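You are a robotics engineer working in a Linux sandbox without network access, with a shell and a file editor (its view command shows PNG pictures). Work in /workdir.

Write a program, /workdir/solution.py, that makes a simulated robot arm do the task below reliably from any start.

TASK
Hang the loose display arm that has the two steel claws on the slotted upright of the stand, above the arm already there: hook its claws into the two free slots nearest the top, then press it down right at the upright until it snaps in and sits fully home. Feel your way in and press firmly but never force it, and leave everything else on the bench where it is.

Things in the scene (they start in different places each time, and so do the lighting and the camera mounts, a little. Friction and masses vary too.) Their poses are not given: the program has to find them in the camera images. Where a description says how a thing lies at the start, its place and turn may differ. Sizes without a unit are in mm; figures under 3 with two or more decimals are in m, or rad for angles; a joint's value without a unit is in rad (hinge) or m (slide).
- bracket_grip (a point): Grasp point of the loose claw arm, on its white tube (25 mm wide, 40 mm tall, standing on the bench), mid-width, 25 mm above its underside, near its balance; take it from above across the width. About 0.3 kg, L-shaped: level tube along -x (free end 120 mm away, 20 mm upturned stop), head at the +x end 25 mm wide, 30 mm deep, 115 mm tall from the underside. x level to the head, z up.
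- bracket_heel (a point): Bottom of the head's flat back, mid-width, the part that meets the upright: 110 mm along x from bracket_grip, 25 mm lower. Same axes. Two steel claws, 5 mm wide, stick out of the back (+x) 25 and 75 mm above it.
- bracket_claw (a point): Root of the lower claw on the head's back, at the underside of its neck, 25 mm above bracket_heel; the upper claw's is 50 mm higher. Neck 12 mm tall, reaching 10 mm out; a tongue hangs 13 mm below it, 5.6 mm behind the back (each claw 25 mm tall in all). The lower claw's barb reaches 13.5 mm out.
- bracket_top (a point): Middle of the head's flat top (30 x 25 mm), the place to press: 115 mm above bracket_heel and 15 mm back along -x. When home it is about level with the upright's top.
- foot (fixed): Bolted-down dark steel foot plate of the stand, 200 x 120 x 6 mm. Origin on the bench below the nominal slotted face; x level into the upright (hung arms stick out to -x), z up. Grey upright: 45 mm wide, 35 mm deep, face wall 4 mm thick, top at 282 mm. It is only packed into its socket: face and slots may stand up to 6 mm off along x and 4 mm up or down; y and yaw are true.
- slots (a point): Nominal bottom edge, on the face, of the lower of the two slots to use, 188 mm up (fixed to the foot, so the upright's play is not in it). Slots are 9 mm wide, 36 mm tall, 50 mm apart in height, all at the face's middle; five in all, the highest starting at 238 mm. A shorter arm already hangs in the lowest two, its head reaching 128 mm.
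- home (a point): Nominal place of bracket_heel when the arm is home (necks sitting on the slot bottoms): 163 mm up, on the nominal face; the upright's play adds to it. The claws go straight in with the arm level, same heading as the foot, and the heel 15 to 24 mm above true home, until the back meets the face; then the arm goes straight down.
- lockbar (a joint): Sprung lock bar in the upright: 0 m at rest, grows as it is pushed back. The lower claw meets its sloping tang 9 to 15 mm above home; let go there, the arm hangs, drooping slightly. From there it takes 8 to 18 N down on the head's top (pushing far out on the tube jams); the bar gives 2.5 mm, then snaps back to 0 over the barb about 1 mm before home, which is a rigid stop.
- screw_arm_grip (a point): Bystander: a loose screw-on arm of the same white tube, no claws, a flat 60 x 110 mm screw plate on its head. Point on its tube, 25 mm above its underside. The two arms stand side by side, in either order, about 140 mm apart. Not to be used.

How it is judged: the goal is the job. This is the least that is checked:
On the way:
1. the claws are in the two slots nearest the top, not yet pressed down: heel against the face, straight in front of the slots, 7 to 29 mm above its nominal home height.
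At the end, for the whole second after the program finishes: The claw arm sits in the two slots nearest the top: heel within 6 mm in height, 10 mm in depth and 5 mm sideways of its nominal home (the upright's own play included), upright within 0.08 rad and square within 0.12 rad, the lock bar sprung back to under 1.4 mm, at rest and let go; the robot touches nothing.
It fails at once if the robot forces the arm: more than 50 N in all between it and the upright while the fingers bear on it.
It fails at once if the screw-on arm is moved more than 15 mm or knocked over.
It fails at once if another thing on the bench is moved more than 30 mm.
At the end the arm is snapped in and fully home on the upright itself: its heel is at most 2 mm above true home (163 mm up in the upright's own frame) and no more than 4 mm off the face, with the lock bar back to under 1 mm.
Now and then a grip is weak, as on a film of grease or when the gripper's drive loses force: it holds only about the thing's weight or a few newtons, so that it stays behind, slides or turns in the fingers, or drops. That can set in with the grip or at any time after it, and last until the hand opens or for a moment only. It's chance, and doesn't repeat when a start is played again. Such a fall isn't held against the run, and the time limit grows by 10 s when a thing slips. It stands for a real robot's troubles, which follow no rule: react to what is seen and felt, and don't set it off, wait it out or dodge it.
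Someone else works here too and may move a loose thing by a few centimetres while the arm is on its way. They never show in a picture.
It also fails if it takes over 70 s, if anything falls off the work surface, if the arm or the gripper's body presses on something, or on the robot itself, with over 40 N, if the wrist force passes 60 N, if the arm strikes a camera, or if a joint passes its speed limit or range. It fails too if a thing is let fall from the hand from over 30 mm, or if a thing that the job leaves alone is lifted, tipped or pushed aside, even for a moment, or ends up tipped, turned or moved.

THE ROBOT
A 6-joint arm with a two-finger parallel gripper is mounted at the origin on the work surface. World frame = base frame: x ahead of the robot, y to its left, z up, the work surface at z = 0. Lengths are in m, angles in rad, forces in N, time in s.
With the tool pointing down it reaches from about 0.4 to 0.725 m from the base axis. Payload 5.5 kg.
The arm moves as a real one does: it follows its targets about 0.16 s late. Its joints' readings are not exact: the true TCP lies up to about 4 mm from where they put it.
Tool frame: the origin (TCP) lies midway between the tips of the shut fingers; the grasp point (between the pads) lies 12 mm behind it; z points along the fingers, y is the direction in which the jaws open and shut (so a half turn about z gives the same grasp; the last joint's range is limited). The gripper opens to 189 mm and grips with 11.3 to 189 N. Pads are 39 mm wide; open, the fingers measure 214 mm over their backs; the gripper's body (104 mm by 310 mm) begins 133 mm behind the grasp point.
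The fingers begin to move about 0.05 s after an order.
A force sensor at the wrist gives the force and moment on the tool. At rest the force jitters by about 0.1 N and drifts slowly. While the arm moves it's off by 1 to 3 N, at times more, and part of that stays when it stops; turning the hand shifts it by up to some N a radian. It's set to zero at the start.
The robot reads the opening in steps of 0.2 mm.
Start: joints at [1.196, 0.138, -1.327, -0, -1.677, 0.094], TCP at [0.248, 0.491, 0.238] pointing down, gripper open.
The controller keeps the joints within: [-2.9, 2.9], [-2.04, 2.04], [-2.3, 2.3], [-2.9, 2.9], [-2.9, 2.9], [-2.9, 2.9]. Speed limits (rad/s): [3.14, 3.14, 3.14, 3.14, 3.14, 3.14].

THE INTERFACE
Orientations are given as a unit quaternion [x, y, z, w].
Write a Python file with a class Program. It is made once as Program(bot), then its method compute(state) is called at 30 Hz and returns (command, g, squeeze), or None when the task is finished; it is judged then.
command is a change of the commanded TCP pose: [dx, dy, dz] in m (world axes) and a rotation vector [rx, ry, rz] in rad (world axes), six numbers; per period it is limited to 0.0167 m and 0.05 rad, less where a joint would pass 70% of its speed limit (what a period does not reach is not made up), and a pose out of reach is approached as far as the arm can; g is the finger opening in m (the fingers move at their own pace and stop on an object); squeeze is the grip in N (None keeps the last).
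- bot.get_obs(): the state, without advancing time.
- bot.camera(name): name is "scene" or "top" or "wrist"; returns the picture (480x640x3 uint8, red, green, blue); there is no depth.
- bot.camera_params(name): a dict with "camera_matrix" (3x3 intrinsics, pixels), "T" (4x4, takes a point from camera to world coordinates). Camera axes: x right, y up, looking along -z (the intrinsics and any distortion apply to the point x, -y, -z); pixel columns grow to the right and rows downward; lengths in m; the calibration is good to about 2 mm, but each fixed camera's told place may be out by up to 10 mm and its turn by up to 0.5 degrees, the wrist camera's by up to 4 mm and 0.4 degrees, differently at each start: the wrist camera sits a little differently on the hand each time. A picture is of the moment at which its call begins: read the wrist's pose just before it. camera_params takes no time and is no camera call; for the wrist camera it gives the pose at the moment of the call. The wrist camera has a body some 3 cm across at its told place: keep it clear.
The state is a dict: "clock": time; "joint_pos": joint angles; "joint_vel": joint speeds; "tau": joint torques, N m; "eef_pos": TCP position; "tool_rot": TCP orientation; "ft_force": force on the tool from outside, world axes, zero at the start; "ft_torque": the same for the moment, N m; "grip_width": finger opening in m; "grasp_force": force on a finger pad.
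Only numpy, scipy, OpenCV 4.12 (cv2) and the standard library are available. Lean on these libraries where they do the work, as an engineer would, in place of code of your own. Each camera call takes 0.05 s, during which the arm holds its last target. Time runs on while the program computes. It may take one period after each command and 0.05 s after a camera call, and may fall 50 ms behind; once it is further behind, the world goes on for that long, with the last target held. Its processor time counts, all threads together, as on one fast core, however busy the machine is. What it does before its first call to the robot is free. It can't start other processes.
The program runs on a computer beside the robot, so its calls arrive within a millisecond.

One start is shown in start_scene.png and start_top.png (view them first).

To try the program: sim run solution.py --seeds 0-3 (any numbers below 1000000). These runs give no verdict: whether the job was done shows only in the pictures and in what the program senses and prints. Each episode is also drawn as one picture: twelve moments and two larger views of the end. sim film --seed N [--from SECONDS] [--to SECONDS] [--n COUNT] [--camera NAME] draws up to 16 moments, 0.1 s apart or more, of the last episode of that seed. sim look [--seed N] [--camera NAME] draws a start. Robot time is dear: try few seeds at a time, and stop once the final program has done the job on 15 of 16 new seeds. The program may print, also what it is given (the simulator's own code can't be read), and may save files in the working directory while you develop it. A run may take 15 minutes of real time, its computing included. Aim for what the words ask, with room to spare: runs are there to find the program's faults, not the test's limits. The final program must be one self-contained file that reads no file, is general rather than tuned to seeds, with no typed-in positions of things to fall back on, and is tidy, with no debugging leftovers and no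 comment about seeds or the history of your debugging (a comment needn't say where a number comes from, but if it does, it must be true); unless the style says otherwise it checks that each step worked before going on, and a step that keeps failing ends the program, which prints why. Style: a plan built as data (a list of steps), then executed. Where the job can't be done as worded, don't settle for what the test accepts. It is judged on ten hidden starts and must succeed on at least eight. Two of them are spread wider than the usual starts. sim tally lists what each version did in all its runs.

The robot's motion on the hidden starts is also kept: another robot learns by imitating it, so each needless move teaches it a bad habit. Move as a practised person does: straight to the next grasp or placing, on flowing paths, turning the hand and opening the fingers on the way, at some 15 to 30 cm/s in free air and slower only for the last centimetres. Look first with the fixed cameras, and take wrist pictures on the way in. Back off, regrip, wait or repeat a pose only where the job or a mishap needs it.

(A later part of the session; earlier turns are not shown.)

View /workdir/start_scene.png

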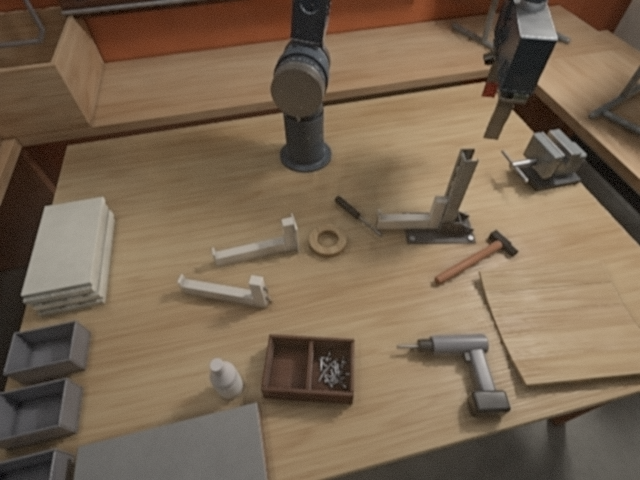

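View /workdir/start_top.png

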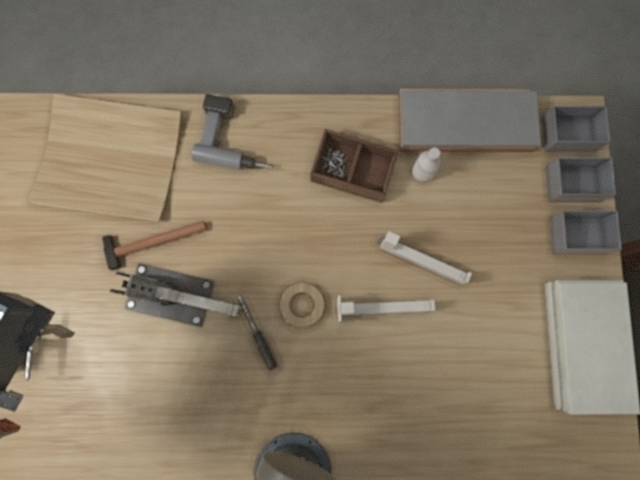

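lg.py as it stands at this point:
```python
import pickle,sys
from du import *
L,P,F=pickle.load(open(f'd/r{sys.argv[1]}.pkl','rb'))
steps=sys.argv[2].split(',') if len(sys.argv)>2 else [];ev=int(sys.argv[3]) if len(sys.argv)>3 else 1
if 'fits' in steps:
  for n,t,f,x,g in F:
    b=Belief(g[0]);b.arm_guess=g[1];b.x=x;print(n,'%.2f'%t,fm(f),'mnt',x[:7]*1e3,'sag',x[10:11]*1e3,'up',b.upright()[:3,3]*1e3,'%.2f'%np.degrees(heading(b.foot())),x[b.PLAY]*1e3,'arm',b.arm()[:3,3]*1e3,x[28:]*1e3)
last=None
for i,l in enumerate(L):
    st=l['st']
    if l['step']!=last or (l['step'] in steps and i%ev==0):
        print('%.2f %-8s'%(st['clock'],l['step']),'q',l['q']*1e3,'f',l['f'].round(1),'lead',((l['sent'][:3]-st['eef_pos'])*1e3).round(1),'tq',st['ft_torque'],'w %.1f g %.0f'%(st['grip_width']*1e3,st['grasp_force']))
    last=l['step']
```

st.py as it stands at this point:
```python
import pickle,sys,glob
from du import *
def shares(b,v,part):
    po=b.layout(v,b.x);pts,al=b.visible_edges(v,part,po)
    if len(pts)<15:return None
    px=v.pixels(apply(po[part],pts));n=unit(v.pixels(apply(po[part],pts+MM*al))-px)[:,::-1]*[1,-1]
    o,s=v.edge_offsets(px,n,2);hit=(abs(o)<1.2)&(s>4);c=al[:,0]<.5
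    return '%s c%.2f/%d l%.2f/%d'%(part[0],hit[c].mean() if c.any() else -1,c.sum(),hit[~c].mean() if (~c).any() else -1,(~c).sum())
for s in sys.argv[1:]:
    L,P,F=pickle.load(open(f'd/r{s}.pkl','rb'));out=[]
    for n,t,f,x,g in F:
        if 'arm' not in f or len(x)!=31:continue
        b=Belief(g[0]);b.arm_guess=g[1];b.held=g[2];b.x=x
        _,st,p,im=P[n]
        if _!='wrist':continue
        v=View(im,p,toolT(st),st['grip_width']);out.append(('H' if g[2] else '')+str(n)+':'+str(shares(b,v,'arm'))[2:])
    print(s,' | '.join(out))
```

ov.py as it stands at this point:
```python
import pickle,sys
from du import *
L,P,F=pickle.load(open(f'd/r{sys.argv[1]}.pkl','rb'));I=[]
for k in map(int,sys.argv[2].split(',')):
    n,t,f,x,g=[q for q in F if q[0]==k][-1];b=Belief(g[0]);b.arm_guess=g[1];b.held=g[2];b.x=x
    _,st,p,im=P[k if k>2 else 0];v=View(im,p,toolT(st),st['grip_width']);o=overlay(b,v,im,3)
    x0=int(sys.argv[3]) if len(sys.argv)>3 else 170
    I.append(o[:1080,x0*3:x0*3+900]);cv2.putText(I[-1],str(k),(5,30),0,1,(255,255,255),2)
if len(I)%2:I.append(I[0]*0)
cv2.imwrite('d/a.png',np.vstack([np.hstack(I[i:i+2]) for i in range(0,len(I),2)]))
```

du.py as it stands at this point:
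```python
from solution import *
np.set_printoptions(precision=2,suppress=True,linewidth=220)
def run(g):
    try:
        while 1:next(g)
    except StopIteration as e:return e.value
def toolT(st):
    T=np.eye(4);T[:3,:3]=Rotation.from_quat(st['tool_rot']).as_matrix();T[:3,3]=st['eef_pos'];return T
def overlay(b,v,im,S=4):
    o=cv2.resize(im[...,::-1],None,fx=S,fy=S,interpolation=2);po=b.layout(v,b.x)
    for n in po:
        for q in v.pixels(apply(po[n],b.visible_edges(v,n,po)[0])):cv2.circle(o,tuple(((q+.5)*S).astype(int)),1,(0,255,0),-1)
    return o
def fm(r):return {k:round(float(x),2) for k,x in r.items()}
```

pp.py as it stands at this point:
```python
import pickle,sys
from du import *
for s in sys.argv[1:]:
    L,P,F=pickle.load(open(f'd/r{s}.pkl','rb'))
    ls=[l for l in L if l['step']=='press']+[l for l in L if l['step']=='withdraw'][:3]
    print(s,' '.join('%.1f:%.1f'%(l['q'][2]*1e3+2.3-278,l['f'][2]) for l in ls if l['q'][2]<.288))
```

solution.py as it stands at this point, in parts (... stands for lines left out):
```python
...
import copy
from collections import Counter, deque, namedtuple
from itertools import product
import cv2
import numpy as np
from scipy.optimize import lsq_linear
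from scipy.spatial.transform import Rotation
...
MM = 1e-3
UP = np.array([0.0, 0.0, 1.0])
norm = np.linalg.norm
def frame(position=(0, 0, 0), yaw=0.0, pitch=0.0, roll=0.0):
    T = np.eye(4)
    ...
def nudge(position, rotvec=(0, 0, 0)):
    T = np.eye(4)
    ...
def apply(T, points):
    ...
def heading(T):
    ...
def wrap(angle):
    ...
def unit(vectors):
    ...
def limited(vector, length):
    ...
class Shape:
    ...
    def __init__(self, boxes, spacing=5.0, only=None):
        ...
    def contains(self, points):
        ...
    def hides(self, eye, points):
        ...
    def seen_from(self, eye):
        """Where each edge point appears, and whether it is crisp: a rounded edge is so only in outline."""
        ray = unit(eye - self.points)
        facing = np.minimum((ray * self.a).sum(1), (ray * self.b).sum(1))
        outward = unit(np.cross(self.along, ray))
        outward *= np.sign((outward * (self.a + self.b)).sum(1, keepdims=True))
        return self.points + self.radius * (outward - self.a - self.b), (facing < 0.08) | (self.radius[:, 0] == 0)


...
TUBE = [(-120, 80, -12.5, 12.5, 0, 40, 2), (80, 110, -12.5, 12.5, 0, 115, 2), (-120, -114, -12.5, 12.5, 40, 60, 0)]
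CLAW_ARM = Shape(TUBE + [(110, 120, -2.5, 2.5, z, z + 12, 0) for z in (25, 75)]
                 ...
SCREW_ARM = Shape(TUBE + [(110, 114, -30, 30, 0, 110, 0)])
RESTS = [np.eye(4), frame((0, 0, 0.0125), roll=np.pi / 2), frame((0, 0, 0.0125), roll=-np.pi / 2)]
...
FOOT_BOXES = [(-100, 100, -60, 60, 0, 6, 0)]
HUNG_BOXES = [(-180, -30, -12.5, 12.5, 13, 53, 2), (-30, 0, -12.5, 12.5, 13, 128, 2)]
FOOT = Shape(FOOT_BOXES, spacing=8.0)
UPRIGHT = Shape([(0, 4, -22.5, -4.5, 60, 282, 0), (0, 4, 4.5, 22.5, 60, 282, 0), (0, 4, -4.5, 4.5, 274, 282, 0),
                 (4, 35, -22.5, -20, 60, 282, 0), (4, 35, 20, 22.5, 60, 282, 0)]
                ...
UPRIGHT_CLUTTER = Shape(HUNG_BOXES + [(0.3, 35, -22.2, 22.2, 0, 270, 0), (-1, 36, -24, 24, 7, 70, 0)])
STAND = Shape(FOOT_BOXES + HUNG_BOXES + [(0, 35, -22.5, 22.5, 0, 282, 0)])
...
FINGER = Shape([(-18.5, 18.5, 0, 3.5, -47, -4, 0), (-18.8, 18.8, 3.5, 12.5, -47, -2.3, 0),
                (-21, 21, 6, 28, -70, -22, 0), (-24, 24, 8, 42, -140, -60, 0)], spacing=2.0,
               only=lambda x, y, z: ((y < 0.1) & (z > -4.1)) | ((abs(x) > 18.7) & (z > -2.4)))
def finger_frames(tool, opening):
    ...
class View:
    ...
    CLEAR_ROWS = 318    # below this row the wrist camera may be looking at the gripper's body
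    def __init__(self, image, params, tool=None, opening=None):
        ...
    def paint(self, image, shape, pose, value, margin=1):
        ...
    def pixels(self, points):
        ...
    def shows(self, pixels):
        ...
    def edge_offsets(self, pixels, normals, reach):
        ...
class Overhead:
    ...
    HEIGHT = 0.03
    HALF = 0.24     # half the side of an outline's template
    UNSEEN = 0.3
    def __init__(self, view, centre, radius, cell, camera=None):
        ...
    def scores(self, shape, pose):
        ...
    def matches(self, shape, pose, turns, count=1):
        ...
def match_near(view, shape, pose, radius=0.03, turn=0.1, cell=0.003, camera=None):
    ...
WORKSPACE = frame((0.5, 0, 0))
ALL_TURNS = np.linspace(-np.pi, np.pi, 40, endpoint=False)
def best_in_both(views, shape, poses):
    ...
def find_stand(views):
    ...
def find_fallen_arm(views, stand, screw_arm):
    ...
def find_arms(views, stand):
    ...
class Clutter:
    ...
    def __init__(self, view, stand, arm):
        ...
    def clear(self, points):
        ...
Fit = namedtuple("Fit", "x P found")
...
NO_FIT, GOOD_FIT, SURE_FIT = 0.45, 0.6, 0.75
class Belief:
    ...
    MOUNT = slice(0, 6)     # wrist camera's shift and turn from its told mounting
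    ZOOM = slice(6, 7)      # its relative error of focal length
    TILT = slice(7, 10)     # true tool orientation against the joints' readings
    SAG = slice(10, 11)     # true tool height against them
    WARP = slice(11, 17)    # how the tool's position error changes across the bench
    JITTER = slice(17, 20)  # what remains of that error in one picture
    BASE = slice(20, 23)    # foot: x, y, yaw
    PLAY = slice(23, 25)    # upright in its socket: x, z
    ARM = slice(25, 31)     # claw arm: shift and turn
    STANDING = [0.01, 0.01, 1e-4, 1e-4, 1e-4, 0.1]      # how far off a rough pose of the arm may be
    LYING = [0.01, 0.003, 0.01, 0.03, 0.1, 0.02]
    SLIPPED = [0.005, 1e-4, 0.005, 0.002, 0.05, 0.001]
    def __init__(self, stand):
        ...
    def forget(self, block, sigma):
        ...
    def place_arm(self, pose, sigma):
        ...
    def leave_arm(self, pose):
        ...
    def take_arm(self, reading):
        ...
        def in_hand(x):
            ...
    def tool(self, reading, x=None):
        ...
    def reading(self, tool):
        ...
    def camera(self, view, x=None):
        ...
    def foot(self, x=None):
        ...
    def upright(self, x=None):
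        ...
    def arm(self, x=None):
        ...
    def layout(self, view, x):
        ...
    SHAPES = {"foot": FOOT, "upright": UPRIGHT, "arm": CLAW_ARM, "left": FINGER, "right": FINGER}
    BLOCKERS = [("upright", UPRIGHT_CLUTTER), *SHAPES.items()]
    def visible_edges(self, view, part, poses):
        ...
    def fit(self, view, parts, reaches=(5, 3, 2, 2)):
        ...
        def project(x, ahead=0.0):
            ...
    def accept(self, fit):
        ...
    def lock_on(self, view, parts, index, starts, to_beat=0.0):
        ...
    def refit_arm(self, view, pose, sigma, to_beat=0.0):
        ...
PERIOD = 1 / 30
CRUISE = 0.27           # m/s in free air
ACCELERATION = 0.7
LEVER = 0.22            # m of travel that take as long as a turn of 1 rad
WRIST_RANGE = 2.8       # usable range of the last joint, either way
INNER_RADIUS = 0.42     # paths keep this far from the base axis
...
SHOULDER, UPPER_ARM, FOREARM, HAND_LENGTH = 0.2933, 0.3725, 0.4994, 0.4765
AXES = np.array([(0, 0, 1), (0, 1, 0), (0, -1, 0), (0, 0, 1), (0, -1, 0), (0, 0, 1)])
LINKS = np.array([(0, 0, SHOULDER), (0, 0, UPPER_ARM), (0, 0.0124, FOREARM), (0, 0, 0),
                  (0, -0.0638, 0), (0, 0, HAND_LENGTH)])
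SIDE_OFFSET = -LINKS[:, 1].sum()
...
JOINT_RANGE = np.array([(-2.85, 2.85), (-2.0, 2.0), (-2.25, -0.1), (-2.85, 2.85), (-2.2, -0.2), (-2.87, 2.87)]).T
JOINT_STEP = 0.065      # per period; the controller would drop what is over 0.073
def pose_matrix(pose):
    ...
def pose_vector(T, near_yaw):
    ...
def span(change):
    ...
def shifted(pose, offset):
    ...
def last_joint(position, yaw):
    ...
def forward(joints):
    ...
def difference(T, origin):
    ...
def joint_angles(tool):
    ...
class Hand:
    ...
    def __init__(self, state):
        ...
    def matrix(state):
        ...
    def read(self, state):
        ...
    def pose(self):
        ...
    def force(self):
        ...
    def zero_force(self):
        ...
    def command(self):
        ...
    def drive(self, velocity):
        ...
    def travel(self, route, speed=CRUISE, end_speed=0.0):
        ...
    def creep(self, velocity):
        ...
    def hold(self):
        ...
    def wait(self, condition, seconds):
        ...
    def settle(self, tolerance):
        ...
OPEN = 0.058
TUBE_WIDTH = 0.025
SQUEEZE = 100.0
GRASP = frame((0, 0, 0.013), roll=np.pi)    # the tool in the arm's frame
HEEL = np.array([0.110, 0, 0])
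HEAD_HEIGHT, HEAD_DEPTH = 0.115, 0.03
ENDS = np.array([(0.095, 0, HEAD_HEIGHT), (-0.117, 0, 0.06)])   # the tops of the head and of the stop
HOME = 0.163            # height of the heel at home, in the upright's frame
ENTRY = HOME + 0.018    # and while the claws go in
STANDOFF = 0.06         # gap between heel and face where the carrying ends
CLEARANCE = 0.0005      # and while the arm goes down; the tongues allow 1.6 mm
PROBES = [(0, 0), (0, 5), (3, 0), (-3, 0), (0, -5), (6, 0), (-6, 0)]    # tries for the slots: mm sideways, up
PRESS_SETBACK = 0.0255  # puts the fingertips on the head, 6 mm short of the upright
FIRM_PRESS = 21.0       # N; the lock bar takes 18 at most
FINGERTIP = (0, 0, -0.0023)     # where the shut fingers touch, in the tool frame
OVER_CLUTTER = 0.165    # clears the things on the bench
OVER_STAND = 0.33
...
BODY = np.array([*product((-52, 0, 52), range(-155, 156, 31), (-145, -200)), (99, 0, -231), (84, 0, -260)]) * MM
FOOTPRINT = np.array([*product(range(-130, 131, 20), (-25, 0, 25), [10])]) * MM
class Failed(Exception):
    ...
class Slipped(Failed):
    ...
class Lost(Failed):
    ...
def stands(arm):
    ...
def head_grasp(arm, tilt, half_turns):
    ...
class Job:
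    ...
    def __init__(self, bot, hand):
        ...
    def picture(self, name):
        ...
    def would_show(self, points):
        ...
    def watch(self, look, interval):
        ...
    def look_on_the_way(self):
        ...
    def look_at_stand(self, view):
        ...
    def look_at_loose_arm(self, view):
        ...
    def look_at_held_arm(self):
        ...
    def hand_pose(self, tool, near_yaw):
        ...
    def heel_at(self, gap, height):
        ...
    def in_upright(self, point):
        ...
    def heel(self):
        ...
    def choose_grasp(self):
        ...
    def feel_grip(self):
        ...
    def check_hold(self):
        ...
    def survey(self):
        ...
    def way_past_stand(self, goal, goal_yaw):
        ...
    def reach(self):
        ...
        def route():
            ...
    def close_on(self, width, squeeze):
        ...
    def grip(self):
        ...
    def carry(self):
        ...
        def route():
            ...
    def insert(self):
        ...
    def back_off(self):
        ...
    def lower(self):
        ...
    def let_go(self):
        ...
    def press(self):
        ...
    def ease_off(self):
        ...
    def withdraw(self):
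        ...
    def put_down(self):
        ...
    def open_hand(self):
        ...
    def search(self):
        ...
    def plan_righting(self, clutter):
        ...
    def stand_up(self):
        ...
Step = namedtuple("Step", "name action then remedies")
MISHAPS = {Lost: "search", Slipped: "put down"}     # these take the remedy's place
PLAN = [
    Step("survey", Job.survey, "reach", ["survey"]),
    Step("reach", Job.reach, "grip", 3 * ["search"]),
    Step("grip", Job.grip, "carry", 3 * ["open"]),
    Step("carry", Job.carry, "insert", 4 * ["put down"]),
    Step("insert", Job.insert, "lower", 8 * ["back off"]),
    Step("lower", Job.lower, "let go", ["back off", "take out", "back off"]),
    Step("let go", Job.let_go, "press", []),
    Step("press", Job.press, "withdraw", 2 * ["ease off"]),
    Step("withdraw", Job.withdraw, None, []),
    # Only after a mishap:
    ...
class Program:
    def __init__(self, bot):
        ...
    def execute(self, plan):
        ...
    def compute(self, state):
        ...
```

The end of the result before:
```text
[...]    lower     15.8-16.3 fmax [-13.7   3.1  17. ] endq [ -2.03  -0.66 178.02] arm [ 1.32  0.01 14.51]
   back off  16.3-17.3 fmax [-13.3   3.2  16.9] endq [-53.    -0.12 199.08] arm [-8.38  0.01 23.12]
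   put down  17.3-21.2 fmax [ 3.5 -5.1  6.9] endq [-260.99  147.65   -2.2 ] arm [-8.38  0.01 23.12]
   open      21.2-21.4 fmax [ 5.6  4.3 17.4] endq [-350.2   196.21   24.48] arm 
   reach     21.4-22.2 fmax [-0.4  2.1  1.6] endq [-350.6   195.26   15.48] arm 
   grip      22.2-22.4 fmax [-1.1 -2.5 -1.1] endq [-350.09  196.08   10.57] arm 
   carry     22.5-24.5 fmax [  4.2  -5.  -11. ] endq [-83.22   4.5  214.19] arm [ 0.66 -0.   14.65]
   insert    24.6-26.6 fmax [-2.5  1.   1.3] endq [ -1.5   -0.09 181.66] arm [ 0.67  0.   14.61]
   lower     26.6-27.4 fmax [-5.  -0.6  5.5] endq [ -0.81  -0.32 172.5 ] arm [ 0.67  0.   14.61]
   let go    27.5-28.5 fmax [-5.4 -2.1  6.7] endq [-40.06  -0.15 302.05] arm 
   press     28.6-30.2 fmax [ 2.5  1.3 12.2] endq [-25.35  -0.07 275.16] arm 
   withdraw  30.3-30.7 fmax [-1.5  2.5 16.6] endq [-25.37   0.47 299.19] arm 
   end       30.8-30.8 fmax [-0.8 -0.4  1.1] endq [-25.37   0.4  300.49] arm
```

```bash
cd /workdir && python3 lg.py 9 fits | sed 's/mnt.*sag/sag/' | cut -c1-170 | awk '$2>4.5 && $2<12.5' | grep "{"; python3 lg.py 9 "carry,put down" 1 | awk '$1>6.4 && $1<11' | awk '{print $1,$(NF-2),$NF}' | tr '\n' ';'
```

```text
12 4.56 {'arm': 0.58} sag [0.12] up [665.03 103.78   5.28] 99.08 [3.22 5.28] arm [ 524.57 -281.58   -0.  ] [0. 0. 0.]
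12 4.62 {'arm': 0.88} sag [0.24] up [665.03 103.78   5.35] 99.08 [3.21 5.35] arm [ 526.73 -275.2    -0.  ] [-0.  0.  5.]
13 4.74 {'arm': 0.92} sag [0.19] up [665.07 103.81   5.26] 99.08 [3.16 5.26] arm [ 526.72 -274.93   -0.  ] [0.  0.  4.2]
14 4.99 {'arm': 0.7} sag [0.33] up [665.13 103.83   5.3 ] 99.08 [3.17 5.3 ] arm [ 526.92 -274.92   -0.01] [0.   0.   4.48]
14 5.09 {'arm': 0.67} sag [0.55] up [665.14 103.84   5.44] 99.08 [3.17 5.44] arm [ 527.26 -274.86   -0.01] [ 0.    0.   -2.06]
14 5.16 {'arm': 0.2} sag [0.33] up [665.13 103.83   5.3 ] 99.08 [3.17 5.3 ] arm [ 525.23 -279.63   -0.01] [0. 0. 0.]
14 5.22 {'arm': 0.7} sag [0.56] up [665.14 103.84   5.45] 99.09 [3.17 5.45] arm [ 527.28 -274.83   -0.01] [ 0.    0.   -1.21]
14 5.29 {'arm': 0.25} sag [0.33] up [665.13 103.83   5.3 ] 99.08 [3.17 5.3 ] arm [ 523.54 -284.33   -0.01] [0. 0. 0.]
14 5.36 {'arm': 0.16} sag [0.33] up [665.13 103.83   5.3 ] 99.08 [3.17 5.3 ] arm [ 530.3  -265.51   -0.01] [0. 0. 0.]
15 5.71 {'arm': 0.96} sag [-0.15] up [665.05 103.87   4.9 ] 99.11 [3.2 4.9] arm [-0.1   0.02 13.81] [ 0.76 -0.4  -0.19]
16 6.03 {'arm': 0.96} sag [-0.26] up [665.05 103.86   4.82] 99.11 [3.2  4.82] arm [-0.04  0.02 13.61] [ 0.83 -0.94 -0.21]
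17 6.34 {'arm': 1.0} sag [-0.37] up [665.04 103.85   4.74] 99.11 [3.21 4.74] arm [-0.05  0.02 13.42] [ 0.87 -1.7  -0.22]
18 6.66 {'arm': 0.92} sag [-0.42] up [665.03 103.85   4.7 ] 99.11 [3.21 4.7 ] arm [-0.02  0.02 13.3 ] [ 0.88 -2.31 -0.21]
19 10.88 {'arm': 0.8} sag [-0.38] up [665.05 103.85   4.7 ] 99.11 [3.22 4.7 ] arm [ 528.14 -273.44   -0.01] [0.  0.  1.5]
19 10.94 {'arm': 0.62} sag [-0.31] up [665.04 103.85   4.77] 99.11 [3.22 4.77] arm [ 527.86 -273.96   -0.01] [ 0.   0.  -0.3]
19 11.01 {'arm': 0.04} sag [-0.42] up [665.03 103.85   4.7 ] 99.11 [3.21 4.7 ] arm [ 532.61 -266.21   -0.01] [0. 0. 0.]
19 11.07 {'arm': 0.18} sag [-0.42] up [665.03 103.85   4.7 ] 99.11 [3.21 4.7 ] arm [ 527.54 -280.33   -0.01] [0. 0. 0.]
19 11.14 {'arm': 0.05} sag [-0.42] up [665.03 103.85   4.7 ] 99.11 [3.21 4.7 ] arm [ 534.3  -261.51   -0.01] [0. 0. 0.]
20 11.29 {'arm': 0.53} sag [-0.38] up [665.05 103.85   4.7 ] 99.11 [3.22 4.7 ] arm [ 528.14 -273.44   -0.01] [0.  0.  1.5]
21 11.71 {'arm': 0.66} sag [-0.32] up [665.07 103.83   4.76] 99.10 [3.2  4.76] arm [ 1.37 -0.02 14.39] [-0.67  1.47  0.28]
22 12.03 {'arm': 0.5} sag [-0.32] up [665.07 103.83   4.76] 99.10 [3.2  4.76] arm [ 1.37 -0.02 14.39] [-0.67  1.47  0.28]
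23 12.34 {'arm': 0.62} sag [-0.29] up [665.07 103.84   4.78] 99.10 [3.2  4.78] arm [ 1.24 -0.02 14.47] [-0.76  2.21  0.25]
6.41 24.7 100;6.44 24.7 100;6.47 24.7 100;6.51 24.7 100;6.54 24.7 100;6.58 24.7 100;6.66 24.8 34;6.69 24.8 33;6.72 24.7 100;6.76 24.7 100;6.79 24.7 100;6.83 24.7 100;6.86 24.7 100;6.89 24.7 100;6.92 24.7 100;6.96 24.7 100;6.99 24.7 100;7.03 24.7 100;7.06 24.7 100;7.09 24.7 100;7.12 24.7 100;7.16 24.7 100;7.19 24.7 100;7.22 24.7 100;7.26 24.7 100;7.29 24.7 100;7.33 24.7 100;7.36 24.7 100;7.39 24.7 100;7.42 24.7 100;7.46 24.7 100;7.49 24.7 100;7.53 24.7 100;7.56 24.7 100;7.59 24.7 100;7.62 24.7 100;7.66 24.7 100;7.69 24.7 100;7.72 24.7 100;7.76 24.7 100;7.79 24.7 100;7.83 24.7 100;7.86 24.7 100;7.89 24.7 100;7.92 24.7 100;7.96 24.7 100;7.99 24.7 100;8.03 24.7 100;8.06 24.7 100;8.09 24.7 100;8.12 24.7 100;8.16 24.7 100;8.19 24.7 100;8.22 24.7 100;8.26 24.7 100;8.29 24.7 100;8.32 24.7 100;8.36 24.7 100;8.39 24.7 100;8.43 24.7 100;8.46 24.7 100;8.49 24.7 100;8.53 24.7 100;8.56 24.7 100;8.59 24.7 100;8.62 24.7 100;8.66 24.7 100;8.69 24.7 100;8.72 24.7 100;8.76 24.7 100;8.79 24.7 100;8.82 24.7 100;8.86 24.7 100;8.89 24.7 100;8.93 24.7 100;8.96 24.7 100;8.99 24.7 100;9.03 24.7 100;9.06 24.7 100;9.09 24.7 100;9.12 24.7 100;9.16 24.7 100;9.19 24.7 100;9.22 24.7 100;9.26 24.7 100;9.29 24.7 100;9.32 24.7 100;9.36 24.7 100;9.39 24.7 100;9.43 24.7 100;9.46 24.7 100;9.49 24.7 100;9.53 24.7 100;9.56 24.7 100;9.59 24.7 100;9.62 24.7 100;9.66 24.7 100;9.69 24.7 100;9.72 24.7 100;9.76 24.7 100;9.79 24.7 100;9.82 24.7 100;9.86 24.7 100;9.89 24.7 100;9.93 24.7 100;9.96 24.7 100;9.99 24.7 100;10.03 24.7 100;10.06 24.7 100;10.09 24.7 100;10.12 24.7 100;10.16 24.7 100;10.19 24.7 100;10.22 25.0 15;10.26 25.0 15;10.29 25.0 15;10.32 25.0 15;10.36 25.0 15;10.39 25.0 15;10.43 25.0 15;10.46 25.0 15;10.49 25.0 15;10.53 25.0 15;10.72 52.9 0;
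```

```bash
cd /workdir && python3 st.py 9 1 | fold -w 200; python3 ov.py 9 14,17,20,22
```

View /workdir/d/a.png

```text
9 10:c0.93/98 l0.96/82 | 11:c0.95/94 l0.98/66 | 12:c0.00/22 l0.06/63 | 12:c0.72/94 l0.99/93 | 12:c0.28/106 l0.83/89 | 12:c0.85/94 l0.78/93 | 13:c0.92/64 l0.79/85 | 14:c0.70/30 l0.83/54 | 14:c0.70/30 l
0.98/54 | 14:c0.20/30 l0.72/54 | 14:c0.73/30 l0.94/54 | 14:c0.16/32 l0.73/52 | 14:c0.04/25 l0.70/57 | H15:c0.96/25 l0.94/36 | H16:c0.96/25 l0.94/36 | H17:c1.00/25 l0.81/36 | H18:c0.92/25 l0.89/36 | 19
:c0.66/29 l0.94/50 | 19:c0.63/27 l0.96/50 | 19:c0.08/48 l0.11/54 | 19:c0.00/22 l0.12/48 | 19:c0.08/39 l0.09/54 | 20:c0.56/32 l0.94/50 | H21:c0.69/32 l0.97/36 | H22:c0.53/32 l1.00/36 | H23:c0.68/34 l0.
86/36 | H24:c0.84/50 l0.94/36 | H25:c0.74/50 l1.00/36 | H26:c0.74/50 l0.97/36 | H27:c0.74/50 l0.92/36 | H28:c0.84/50 l0.94/36 | H29:c0.76/50 l0.97/36 | H30:c0.60/50 l0.94/36 | H31:c0.00/44 l0.59/34 | 
H31:c0.00/44 l0.59/34 | H31:c1.00/20 l0.81/32 | H32:c1.00/23 l0.72/32 | H33:c0.41/27 l0.75/32 | H33:c0.57/51 l0.72/32 | H33:c0.09/23 l0.70/30 | H33:c0.76/29 l0.76/34 | H33:c0.00/24 l0.59/27 | H33:c0.7
0/23 l0.91/34 | H34:c0.94/51 l0.84/32 | 35:c0.92/25 l0.98/52 | 35:c0.09/23 l0.73/51 | 35:c0.71/31 l0.94/52 | 35:c0.04/27 l0.68/47 | 35:c0.08/49 l0.71/56 | 36:c0.96/25 l0.94/52 | 37:c0.92/24 l0.88/50 |
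 H38:c0.96/25 l0.97/36 | H39:c0.92/25 l1.00/36 | H40:c0.92/25 l0.83/36 | H41:c0.92/25 l0.92/36 | H42:c0.92/25 l0.97/36 | H43:c0.92/25 l0.97/36 | H44:c0.96/25 l0.97/36 | H45:c1.00/25 l0.83/36 | H46:c0.
96/25 l0.97/36 | H47:c0.92/25 l0.94/36 | H48:c0.94/18 l0.91/34
1 8:c0.94/47 l0.37/46 | 8:c0.94/47 l0.37/46 | 8:c0.94/47 l0.41/46 | 8:c0.53/47 l0.76/51 | 8:c0.21/47 l0.86/43 | 9:c0.68/56 l0.24/83 | 9:c0.89/56 l0.86/81 | 10:c0.77/48 l1.00/79 | 11:c0.98/47 l0.91/82 
| 12:c0.75/80 l0.88/128 | 12:c0.75/81 l0.88/128 | 12:c0.77/81 l0.87/128 | 12:c0.75/81 l0.87/128 | 12:c0.77/81 l0.88/128 | 12:c0.28/75 l0.87/124 | 13:c0.98/50 l0.97/74 | 14:c0.74/23 l0.97/62 | 14:c0.74
/23 l0.95/62 | 14:c0.70/23 l0.97/62 | 14:c0.87/23 l0.94/62 | 15:c0.95/21 l0.94/52 | H16:c0.80/25 l1.00/36 | 17:c0.76/25 l1.00/50 | 17:c0.76/25 l1.00/49 | 17:c0.00/49 l0.87/52 | 17:c0.09/23 l0.89/45 | 
17:c0.06/49 l0.83/52 | 18:c0.80/25 l1.00/50 | H20:c0.68/25 l1.00/36 | H21:c0.72/25 l1.00/36 | H22:c0.70/27 l0.97/36 | H23:c0.70/27 l0.97/36 | H24:c0.78/27 l1.00/36 | H25:c0.70/27 l0.94/36 | H26:c0.81/
27 l1.00/36 | H27:c1.00/25 l1.00/36 | H28:c0.76/25 l1.00/36 | H29:c0.80/25 l1.00/36 | H30:c0.88/25 l0.94/36 | H31:c0.80/25 l0.86/36 | H32:c0.84/25 l0.78/36 | H33:c0.88/25 l0.78/36 | H34:c0.94/18 l0.88
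/34
```

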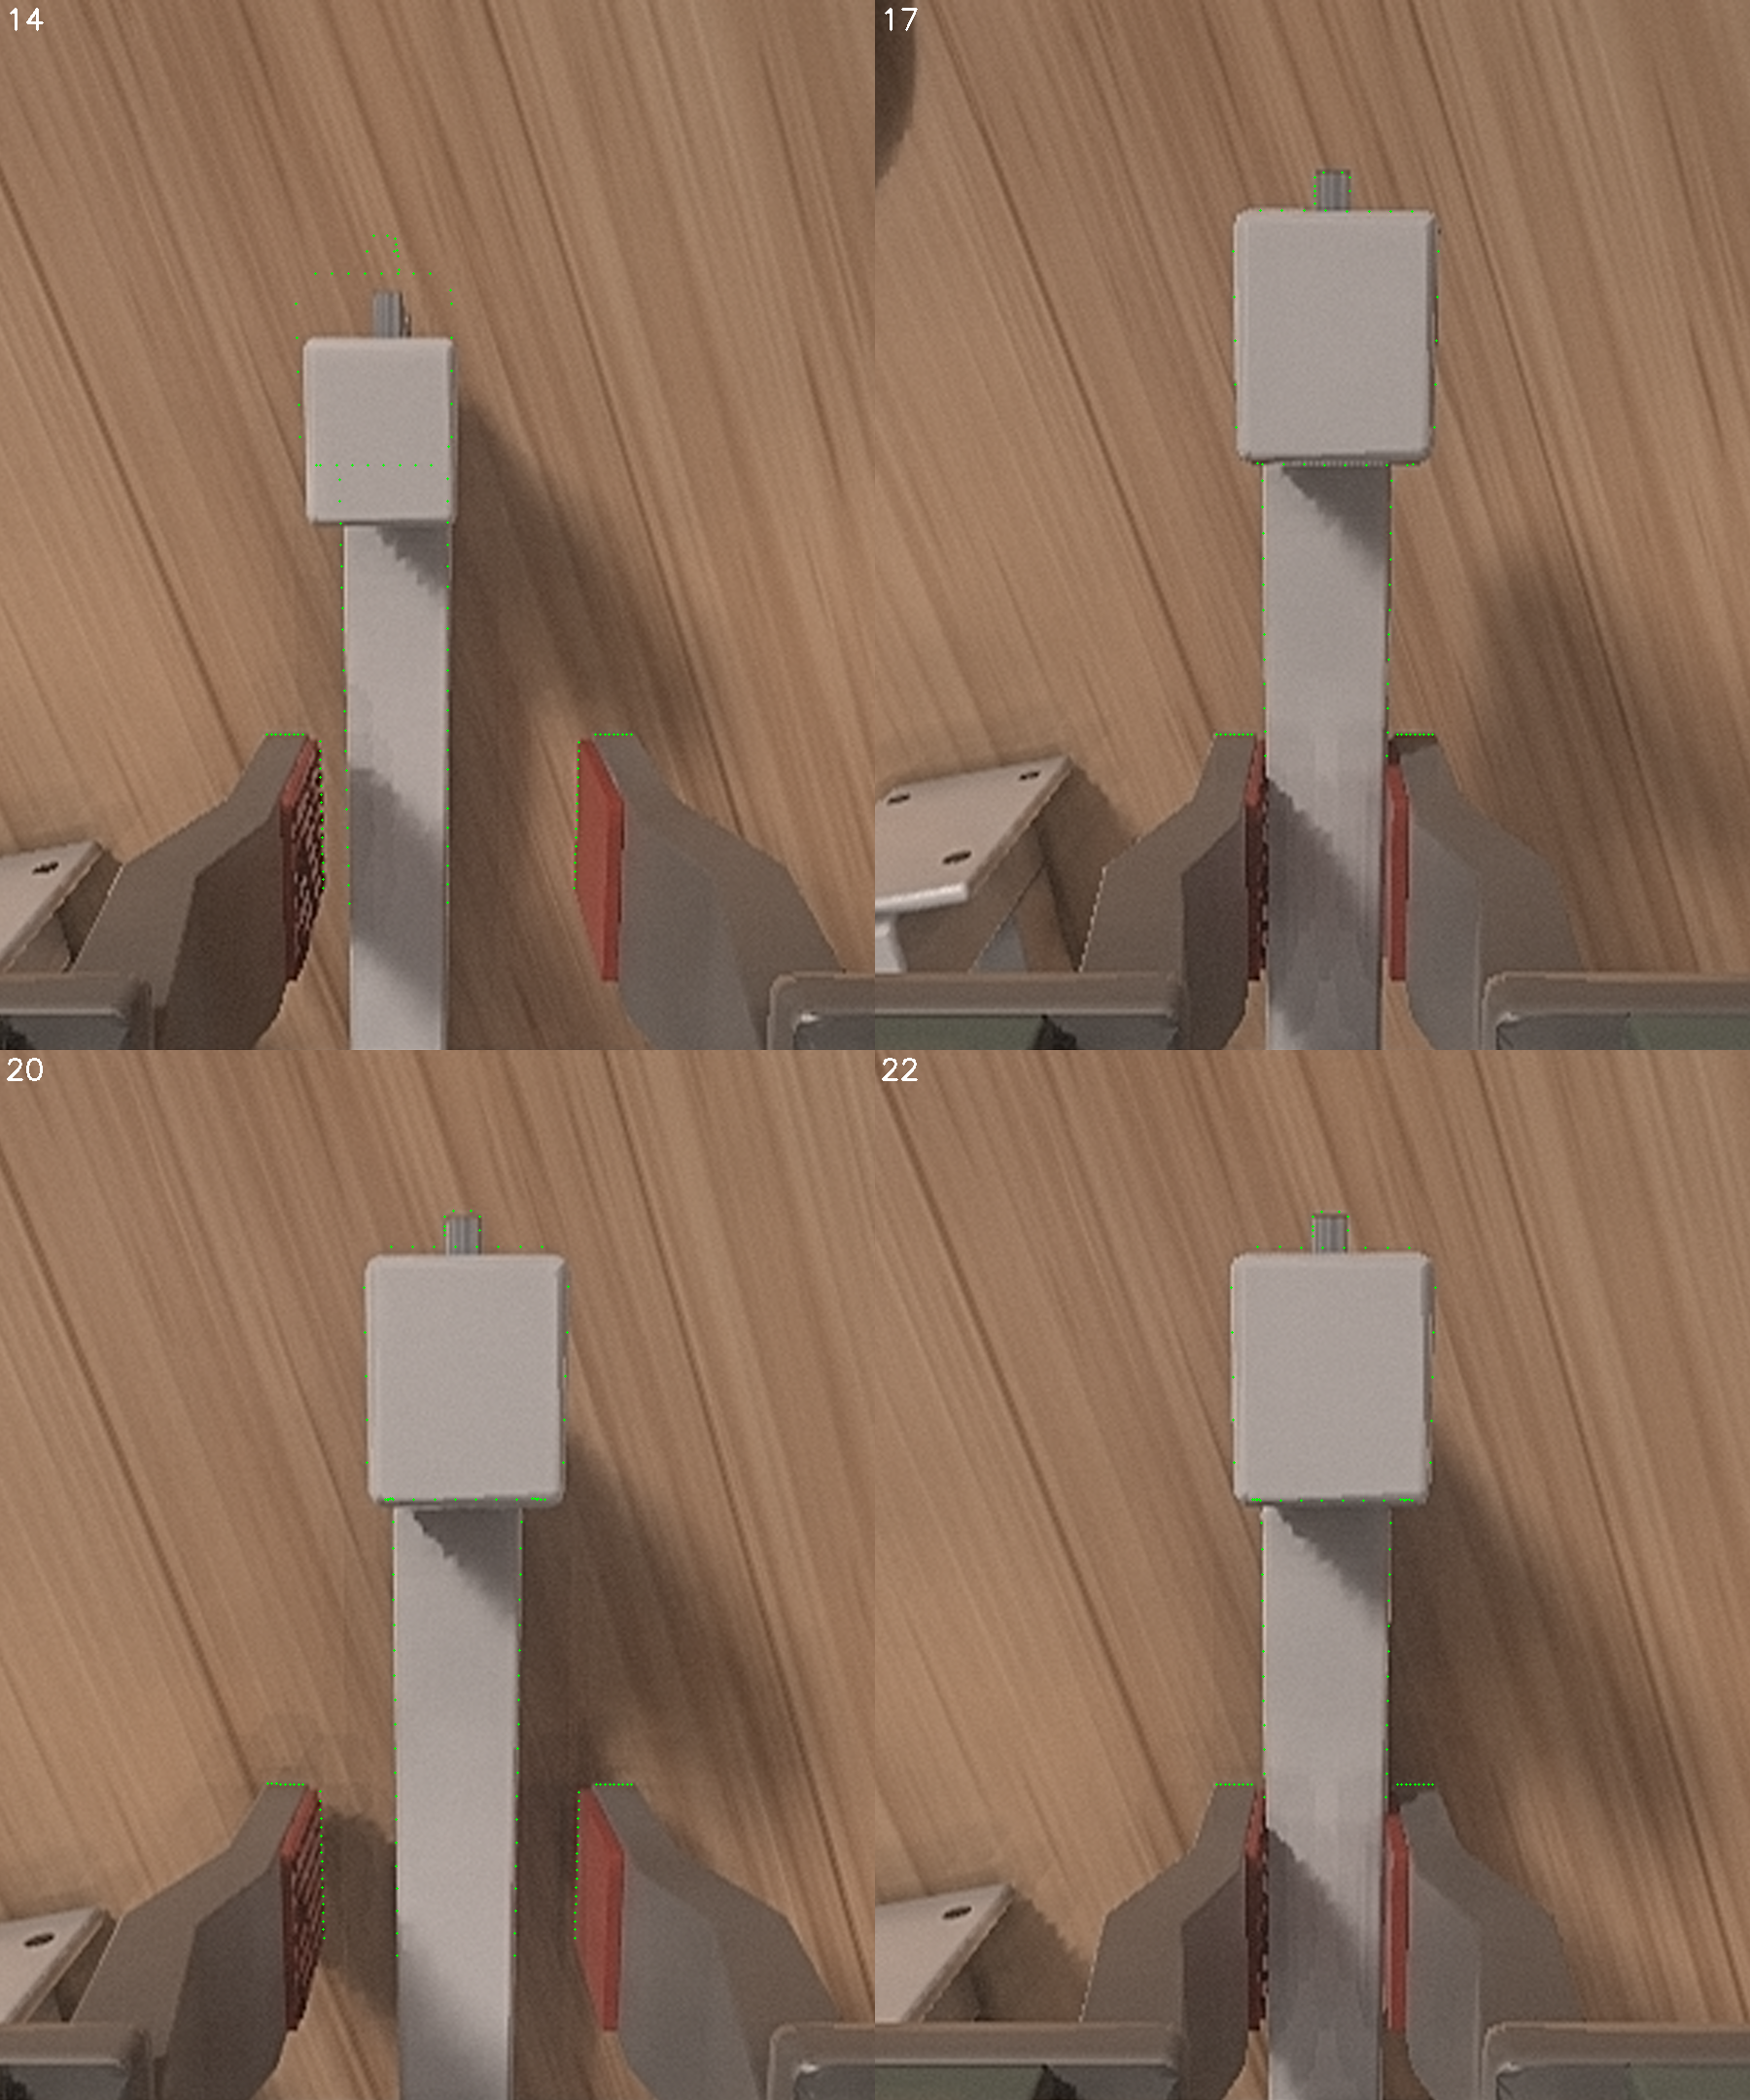

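```bash
cd /workdir && python3 - <<'E'
v=open('vis.py').read()
o='''        return self.points + self.radius * (outward - self.a - self.b), (facing < 0.08) | (self.radius[:, 0] == 0)
'''
assert o in v
v=v.replace(o,'''        outline = (facing < 0.08) & (np.abs((ray * self.along).sum(1)) < 0.95)
        return self.points + self.radius * (outward - self.a - self.b), outline | (self.radius[:, 0] == 0)
''')
open('vis.py','w').write(v)
E
cat vis.py act.py > solution.py; cat > st2.py <<'E'
import pickle,sys
from du import *
for s in sys.argv[1:]:
    L,P,F=pickle.load(open(f'd/r{s}.pkl','rb'));out=[];seen=set()
    best={}
    for q in F:
        if 'arm' in q[2] and len(q[3])==31 and (q[0] not in best or q[2]['arm']>best[q[0]][2]['arm']):best[q[0]]=q
    for n,t,f,x,g in best.values():
        b=Belief(g[0]);b.arm_guess=g[1];b.held=g[2];b.x=x.copy();b.P=np.eye(31)*1e-8;b.P[25,25]=b.P[26,26]=.001**2;b.P[27,27]=.0005**2
        _,st,p,im=P[n]
        if _!='wrist':continue
        v=View(im,p,toolT(st),st['grip_width']);r=run(b.fit(v,('arm',)));out.append('%s%d:%.2f>%.2f(%.1f)'%('H'*g[2],n,f['arm'],r.found.get('arm',-1),(r.x-x)[25]*1e3))
    print(s,' '.join(out))
E
python3 st2.py 9 1 2 6 8 7| fold -w 220
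```

```text
9 10:0.93>0.88(-0.1) 11:0.95>0.88(0.2) 12:0.88>0.69(0.2) 13:0.92>0.82(0.3) 14:0.70>0.75(-0.0) H15:0.96>0.96(-0.0) H16:0.96>1.00(-0.0) H17:1.00>1.00(-0.0) H18:0.92>0.91(-0.0) 19:0.80>0.74(-0.8) 20:0.53>0.91(-0.9) H21:0.66
>0.64(-0.6) H22:0.50>0.73(-0.6) H23:0.62>0.73(-0.6) H24:0.76>0.68(-0.6) H25:0.74>0.55(0.0) H26:0.74>0.68(-0.8) H27:0.74>0.36(0.0) H28:0.84>0.64(-0.7) H29:0.78>0.64(-0.7) H30:0.60>0.68(-0.7) H31:1.00>1.00(0.0) H32:0.92>0.
95(-0.1) H33:0.74>0.74(0.0) H34:0.92>0.91(-0.0) 35:0.84>0.87(-0.0) 36:0.96>0.96(0.0) 37:0.92>0.95(-0.0) H38:0.96>0.96(-0.0) H39:0.92>0.96(0.0) H40:0.88>0.91(0.0) H41:0.92>0.91(0.0) H42:0.88>0.91(0.0) H43:0.92>0.96(-0.0) 
H44:0.96>0.96(0.0) H45:1.00>1.00(0.0) H46:0.96>0.96(0.0) H47:0.92>0.96(-0.0) H48:0.94>0.94(-0.1)
1 8:0.63>0.59(0.0) 9:0.89>0.94(0.0) 10:0.81>0.76(-0.2) 11:0.98>1.00(-0.1) 12:0.78>0.83(-0.0) 13:0.96>1.00(-0.0) 14:0.94>0.76(0.4) 15:0.95>0.95(0.4) H16:0.80>0.78(0.0) 17:0.84>0.78(-0.1) 18:0.80>0.83(-0.0) H20:0.68>0.74(0
.0) H21:0.72>0.70(0.1) H22:0.68>0.65(0.0) H23:0.70>0.65(0.0) H24:0.78>0.91(-0.5) H25:0.70>0.83(-0.5) H26:0.81>0.91(-0.5) H27:1.00>1.00(-0.1) H28:0.76>0.74(0.0) H29:0.76>0.74(-0.0) H30:0.80>0.91(-0.1) H31:0.84>0.83(-0.0) 
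H32:0.84>0.83(-0.0) H33:0.92>0.91(-0.0) H34:0.94>0.94(-0.0)
2 9:0.87>0.83(0.1) 10:0.97>0.90(0.3) 11:0.91>0.80(0.3) 12:0.91>0.69(-0.2) 13:0.84>0.82(-0.1) 14:1.00>1.00(-0.1) 17:0.88>0.89(-0.0) 18:0.87>0.87(0.1) 19:0.90>0.90(0.3) 20:0.80>0.78(0.6) 21:0.85>0.84(0.0) 22:0.93>0.93(0.4)
 23:0.95>0.96(0.4) 24:0.93>0.98(0.1) 25:0.95>0.98(-0.0) 26:0.37>0.19(0.0) 27:0.75>0.84(0.1) 28:0.91>0.88(0.2) 29:0.94>0.94(0.1) 30:0.95>0.96(0.1) 31:0.95>0.93(-0.0) 32:0.70>0.64(0.4) 33:1.00>1.00(0.1) 34:0.90>0.95(-0.1) 
H35:0.95>0.95(-0.0) H36:0.90>0.90(-0.0) H37:0.90>0.90(-0.0) H38:1.00>1.00(-0.0) H39:0.81>0.81(-0.0) H40:0.81>0.81(-0.0) H41:0.90>0.90(-0.0) H42:0.86>0.95(-0.1) H43:0.90>0.90(-0.0) H44:0.90>0.90(0.0) H45:0.86>0.86(-0.0) H
46:0.81>0.81(-0.0) H47:0.76>0.76(0.0) H48:0.71>0.76(-0.0) H49:0.75>0.75(-0.0)
6 8:0.80>0.82(-0.1) 9:0.83>0.73(-0.2) 10:0.65>0.76(-0.6) 11:0.65>0.52(0.0) 12:0.99>0.95(-0.0) 13:0.97>1.00(0.2) 14:0.67>0.70(0.1) 15:0.56>0.68(-0.1) 16:0.83>1.00(-0.2) 17:0.85>0.95(-0.1) 18:0.72>0.78(0.0) 19:0.89>0.83(-0
.1) H20:0.89>0.91(0.0) H21:0.89>0.91(0.0) H22:0.89>0.91(-0.0) H23:0.83>0.96(-0.0) H24:0.78>0.83(-0.0) H25:1.00>1.00(-0.0) H26:0.89>0.95(-0.0) H27:0.94>1.00(0.1) H28:0.83>0.82(-0.0) H29:0.89>0.95(0.0) H30:0.78>1.00(0.1) H
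31:0.78>0.82(-0.0) H32:0.89>0.86(0.0) H33:0.94>1.00(-0.0) H34:0.98>1.00(-0.0) H35:0.83>0.86(0.0) H36:0.83>0.86(0.0) H37:1.00>1.00(-0.0)
8 10:0.67>0.60(0.0) 11:0.83>0.81(0.0) 12:0.67>0.91(-0.7) 13:0.61>0.86(-0.2) 14:0.95>1.00(0.1) 15:0.78>0.95(0.1) H16:0.94>0.95(-0.0) H17:0.89>0.90(-0.0) H18:0.94>0.95(-0.0) H19:0.97>1.00(-0.0) H20:0.97>1.00(-0.0) H21:1.00
>1.00(-0.0) H22:1.00>1.00(-0.0) H23:0.89>0.90(-0.0) H24:0.94>0.95(-0.0) H25:0.78>0.81(0.0) H26:0.97>1.00(-0.0)
7 8:0.91>0.96(0.0) 9:1.00>1.00(-0.1) 10:1.00>0.99(-0.2) 11:1.00>1.00(-0.2) 12:1.00>1.00(-0.2) 13:0.87>0.85(-0.1) 14:0.95>0.94(-0.1) 15:1.00>1.00(-0.1) 16:1.00>1.00(-0.0) 17:1.00>1.00(0.0) H18:1.00>1.00(-0.0) H19:1.00>1.0
0(-0.0) H20:1.00>1.00(-0.0) H21:1.00>1.00(-0.0) H22:1.00>1.00(0.0) H23:0.96>0.96(0.0) H24:1.00>1.00(0.0) H25:1.00>1.00(0.0) H26:1.00>1.00(0.0) H27:1.00>1.00(0.0) H28:1.00>1.00(0.0) H29:1.00>0.98(-0.0) H30:1.00>1.00(0.0) 
H31:1.00>1.00(0.0)
```

```bash
cd /workdir && python3 - <<'E'
import pickle
from du import *
I=[]
for s,n,dx in((9,27,-.0007),(9,40,0),(1,22,0)):
    L,P,F=pickle.load(open(f'd/r{s}.pkl','rb'))
    _,t,f,x,g=[q for q in F if q[0]==n][0];b=Belief(g[0]);b.arm_guess=g[1];b.held=g[2];b.x=x.copy();b.x[25]+=dx
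    _,st,p,im=P[n];v=View(im,p,toolT(st),st['grip_width'])
    po=b.layout(v,b.x);pts,al=b.visible_edges(v,'arm',po)
    px=v.pixels(apply(po['arm'],pts));nn=unit(v.pixels(apply(po['arm'],pts+MM*al))-px)[:,::-1]*[1,-1]
    o,sg=v.edge_offsets(px,nn,2);c=al[:,0]<.5
    print(s,n);print(np.c_[pts*1e3,al[:,2],o*nn[:,1],sg][c].round(1).T)
    I.append(overlay(b,v,im,7)[40*7:180*7,280*7:370*7])
cv2.imwrite('d/a.png',np.hstack(I))
E
```

View /workdir/d/a.png

```text
9 27
[[ 80.   80.   80.   80.   80.   80.   80.   80.  110.  110.  110.  110.  110.  110.  110.  110.  120.  120.  120.  120.  120.  120.  120. ]
 [ -9.2  -6.6  -3.9  -1.3   1.3   3.9   6.6   9.2  -9.2  -6.6  -3.9  -1.3   1.3   3.9   6.6   9.2  -1.2   1.2  -2.5   2.5   2.5   2.5   2.5]
 [113.  113.  113.  113.  113.  113.  113.  113.  113.4 113.4 113.4 113.4 113.4 113.4 113.4 113.4  87.   87.   84.   78.   84.   65.2  71.8]
 [  0.    0.    0.    0.    0.    0.    0.    0.    0.    0.    0.    0.    0.    0.    0.    0.    0.    0.    1.    1.    1.    1.    1. ]
 [ -2.2  -2.7  -2.7   1.1  -2.1  -2.1  -1.7   0.7  -0.3  -0.3  -0.2   0.4   0.6  -0.    0.    0.2  -1.1  -1.   -0.1   0.    0.   -0.    0. ]
 [ 22.8  23.1  29.5   8.6  32.9  31.9  30.1  32.8  78.1  74.8  24.7  22.7  15.4  51.6  50.5  49.4  19.3  28.2  25.7  42.2  45.5  19.8  32.1]]
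9 40
[[ 80.   80.   80.   80.   80.   80.   80.   80.  110.  110.  110.  110.  110.  110.  110.  110.  120.  120.  120.  120.  120.  120.  120. ]
 [ -9.2  -6.6  -3.9  -1.3   1.3   3.9   6.6   9.2  -9.2  -6.6  -3.9  -1.3   1.3   3.9   6.6   9.2  -1.2   1.2  -2.5   2.5   2.5   2.5   2.5]
 [113.  113.  113.  113.  113.  113.  113.  113.  113.4 113.4 113.4 113.4 113.4 113.4 113.4 113.4  87.   87.   84.   78.   84.   65.2  71.8]
 [  0.    0.    0.    0.    0.    0.    0.    0.    0.    0.    0.    0.    0.    0.    0.    0.    0.    0.    1.    1.    1.    1.    1. ]
 [  0.4  -1.6  -0.4   0.3   0.3   0.4  -2.6  -0.3  -0.8  -0.9  -0.7  -0.7   0.2   0.    0.2   0.3   0.5   0.5   0.   -0.   -0.   -0.   -0. ]
 [ 21.8  12.5   9.8  13.3  12.1  12.6  19.7  18.2  21.2  24.9  22.4  26.7  22.1  22.5  26.1  23.1  14.1  16.5  23.   29.7  22.1  25.2  28.1]]
1 22
[[ 80.   80.   80.   80.   80.   80.   80.   80.  110.  110.  110.  110.  110.  110.  110.  110.  120.  120.  120.  120.  120.  120.  120. ]
 [ -9.2  -6.6  -3.9  -1.3   1.3   3.9   6.6   9.2  -9.2  -6.6  -3.9  -1.3   1.3   3.9   6.6   9.2  -1.2   1.2  -2.5  -2.5   2.5  -2.5  -2.5]
 [113.  113.  113.  113.  113.  113.  113.  113.  113.4 113.4 113.4 113.4 113.4 113.4 113.4 113.4  87.   87.   78.   84.   84.   65.2  71.8]
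 [  0.    0.    0.    0.    0.    0.    0.    0.    0.    0.    0.    0.    0.    0.    0.    0.    0.    0.    1.    1.    1.    1.    1. ]
 [ -0.8  -0.2  -0.2  -0.2  -0.1  -0.1  -0.1   0.    2.3   1.7   2.5   1.6   1.6   1.4  -2.   -2.    0.2   0.2   0.    0.    0.    0.    0. ]
 [ 17.6  16.9  17.2  16.6  19.4  19.5  19.5  25.2  12.8  12.5  15.2  13.8  15.7  12.    0.    0.   21.5  22.6  28.9  22.6  24.4  36.9  32.6]]
```

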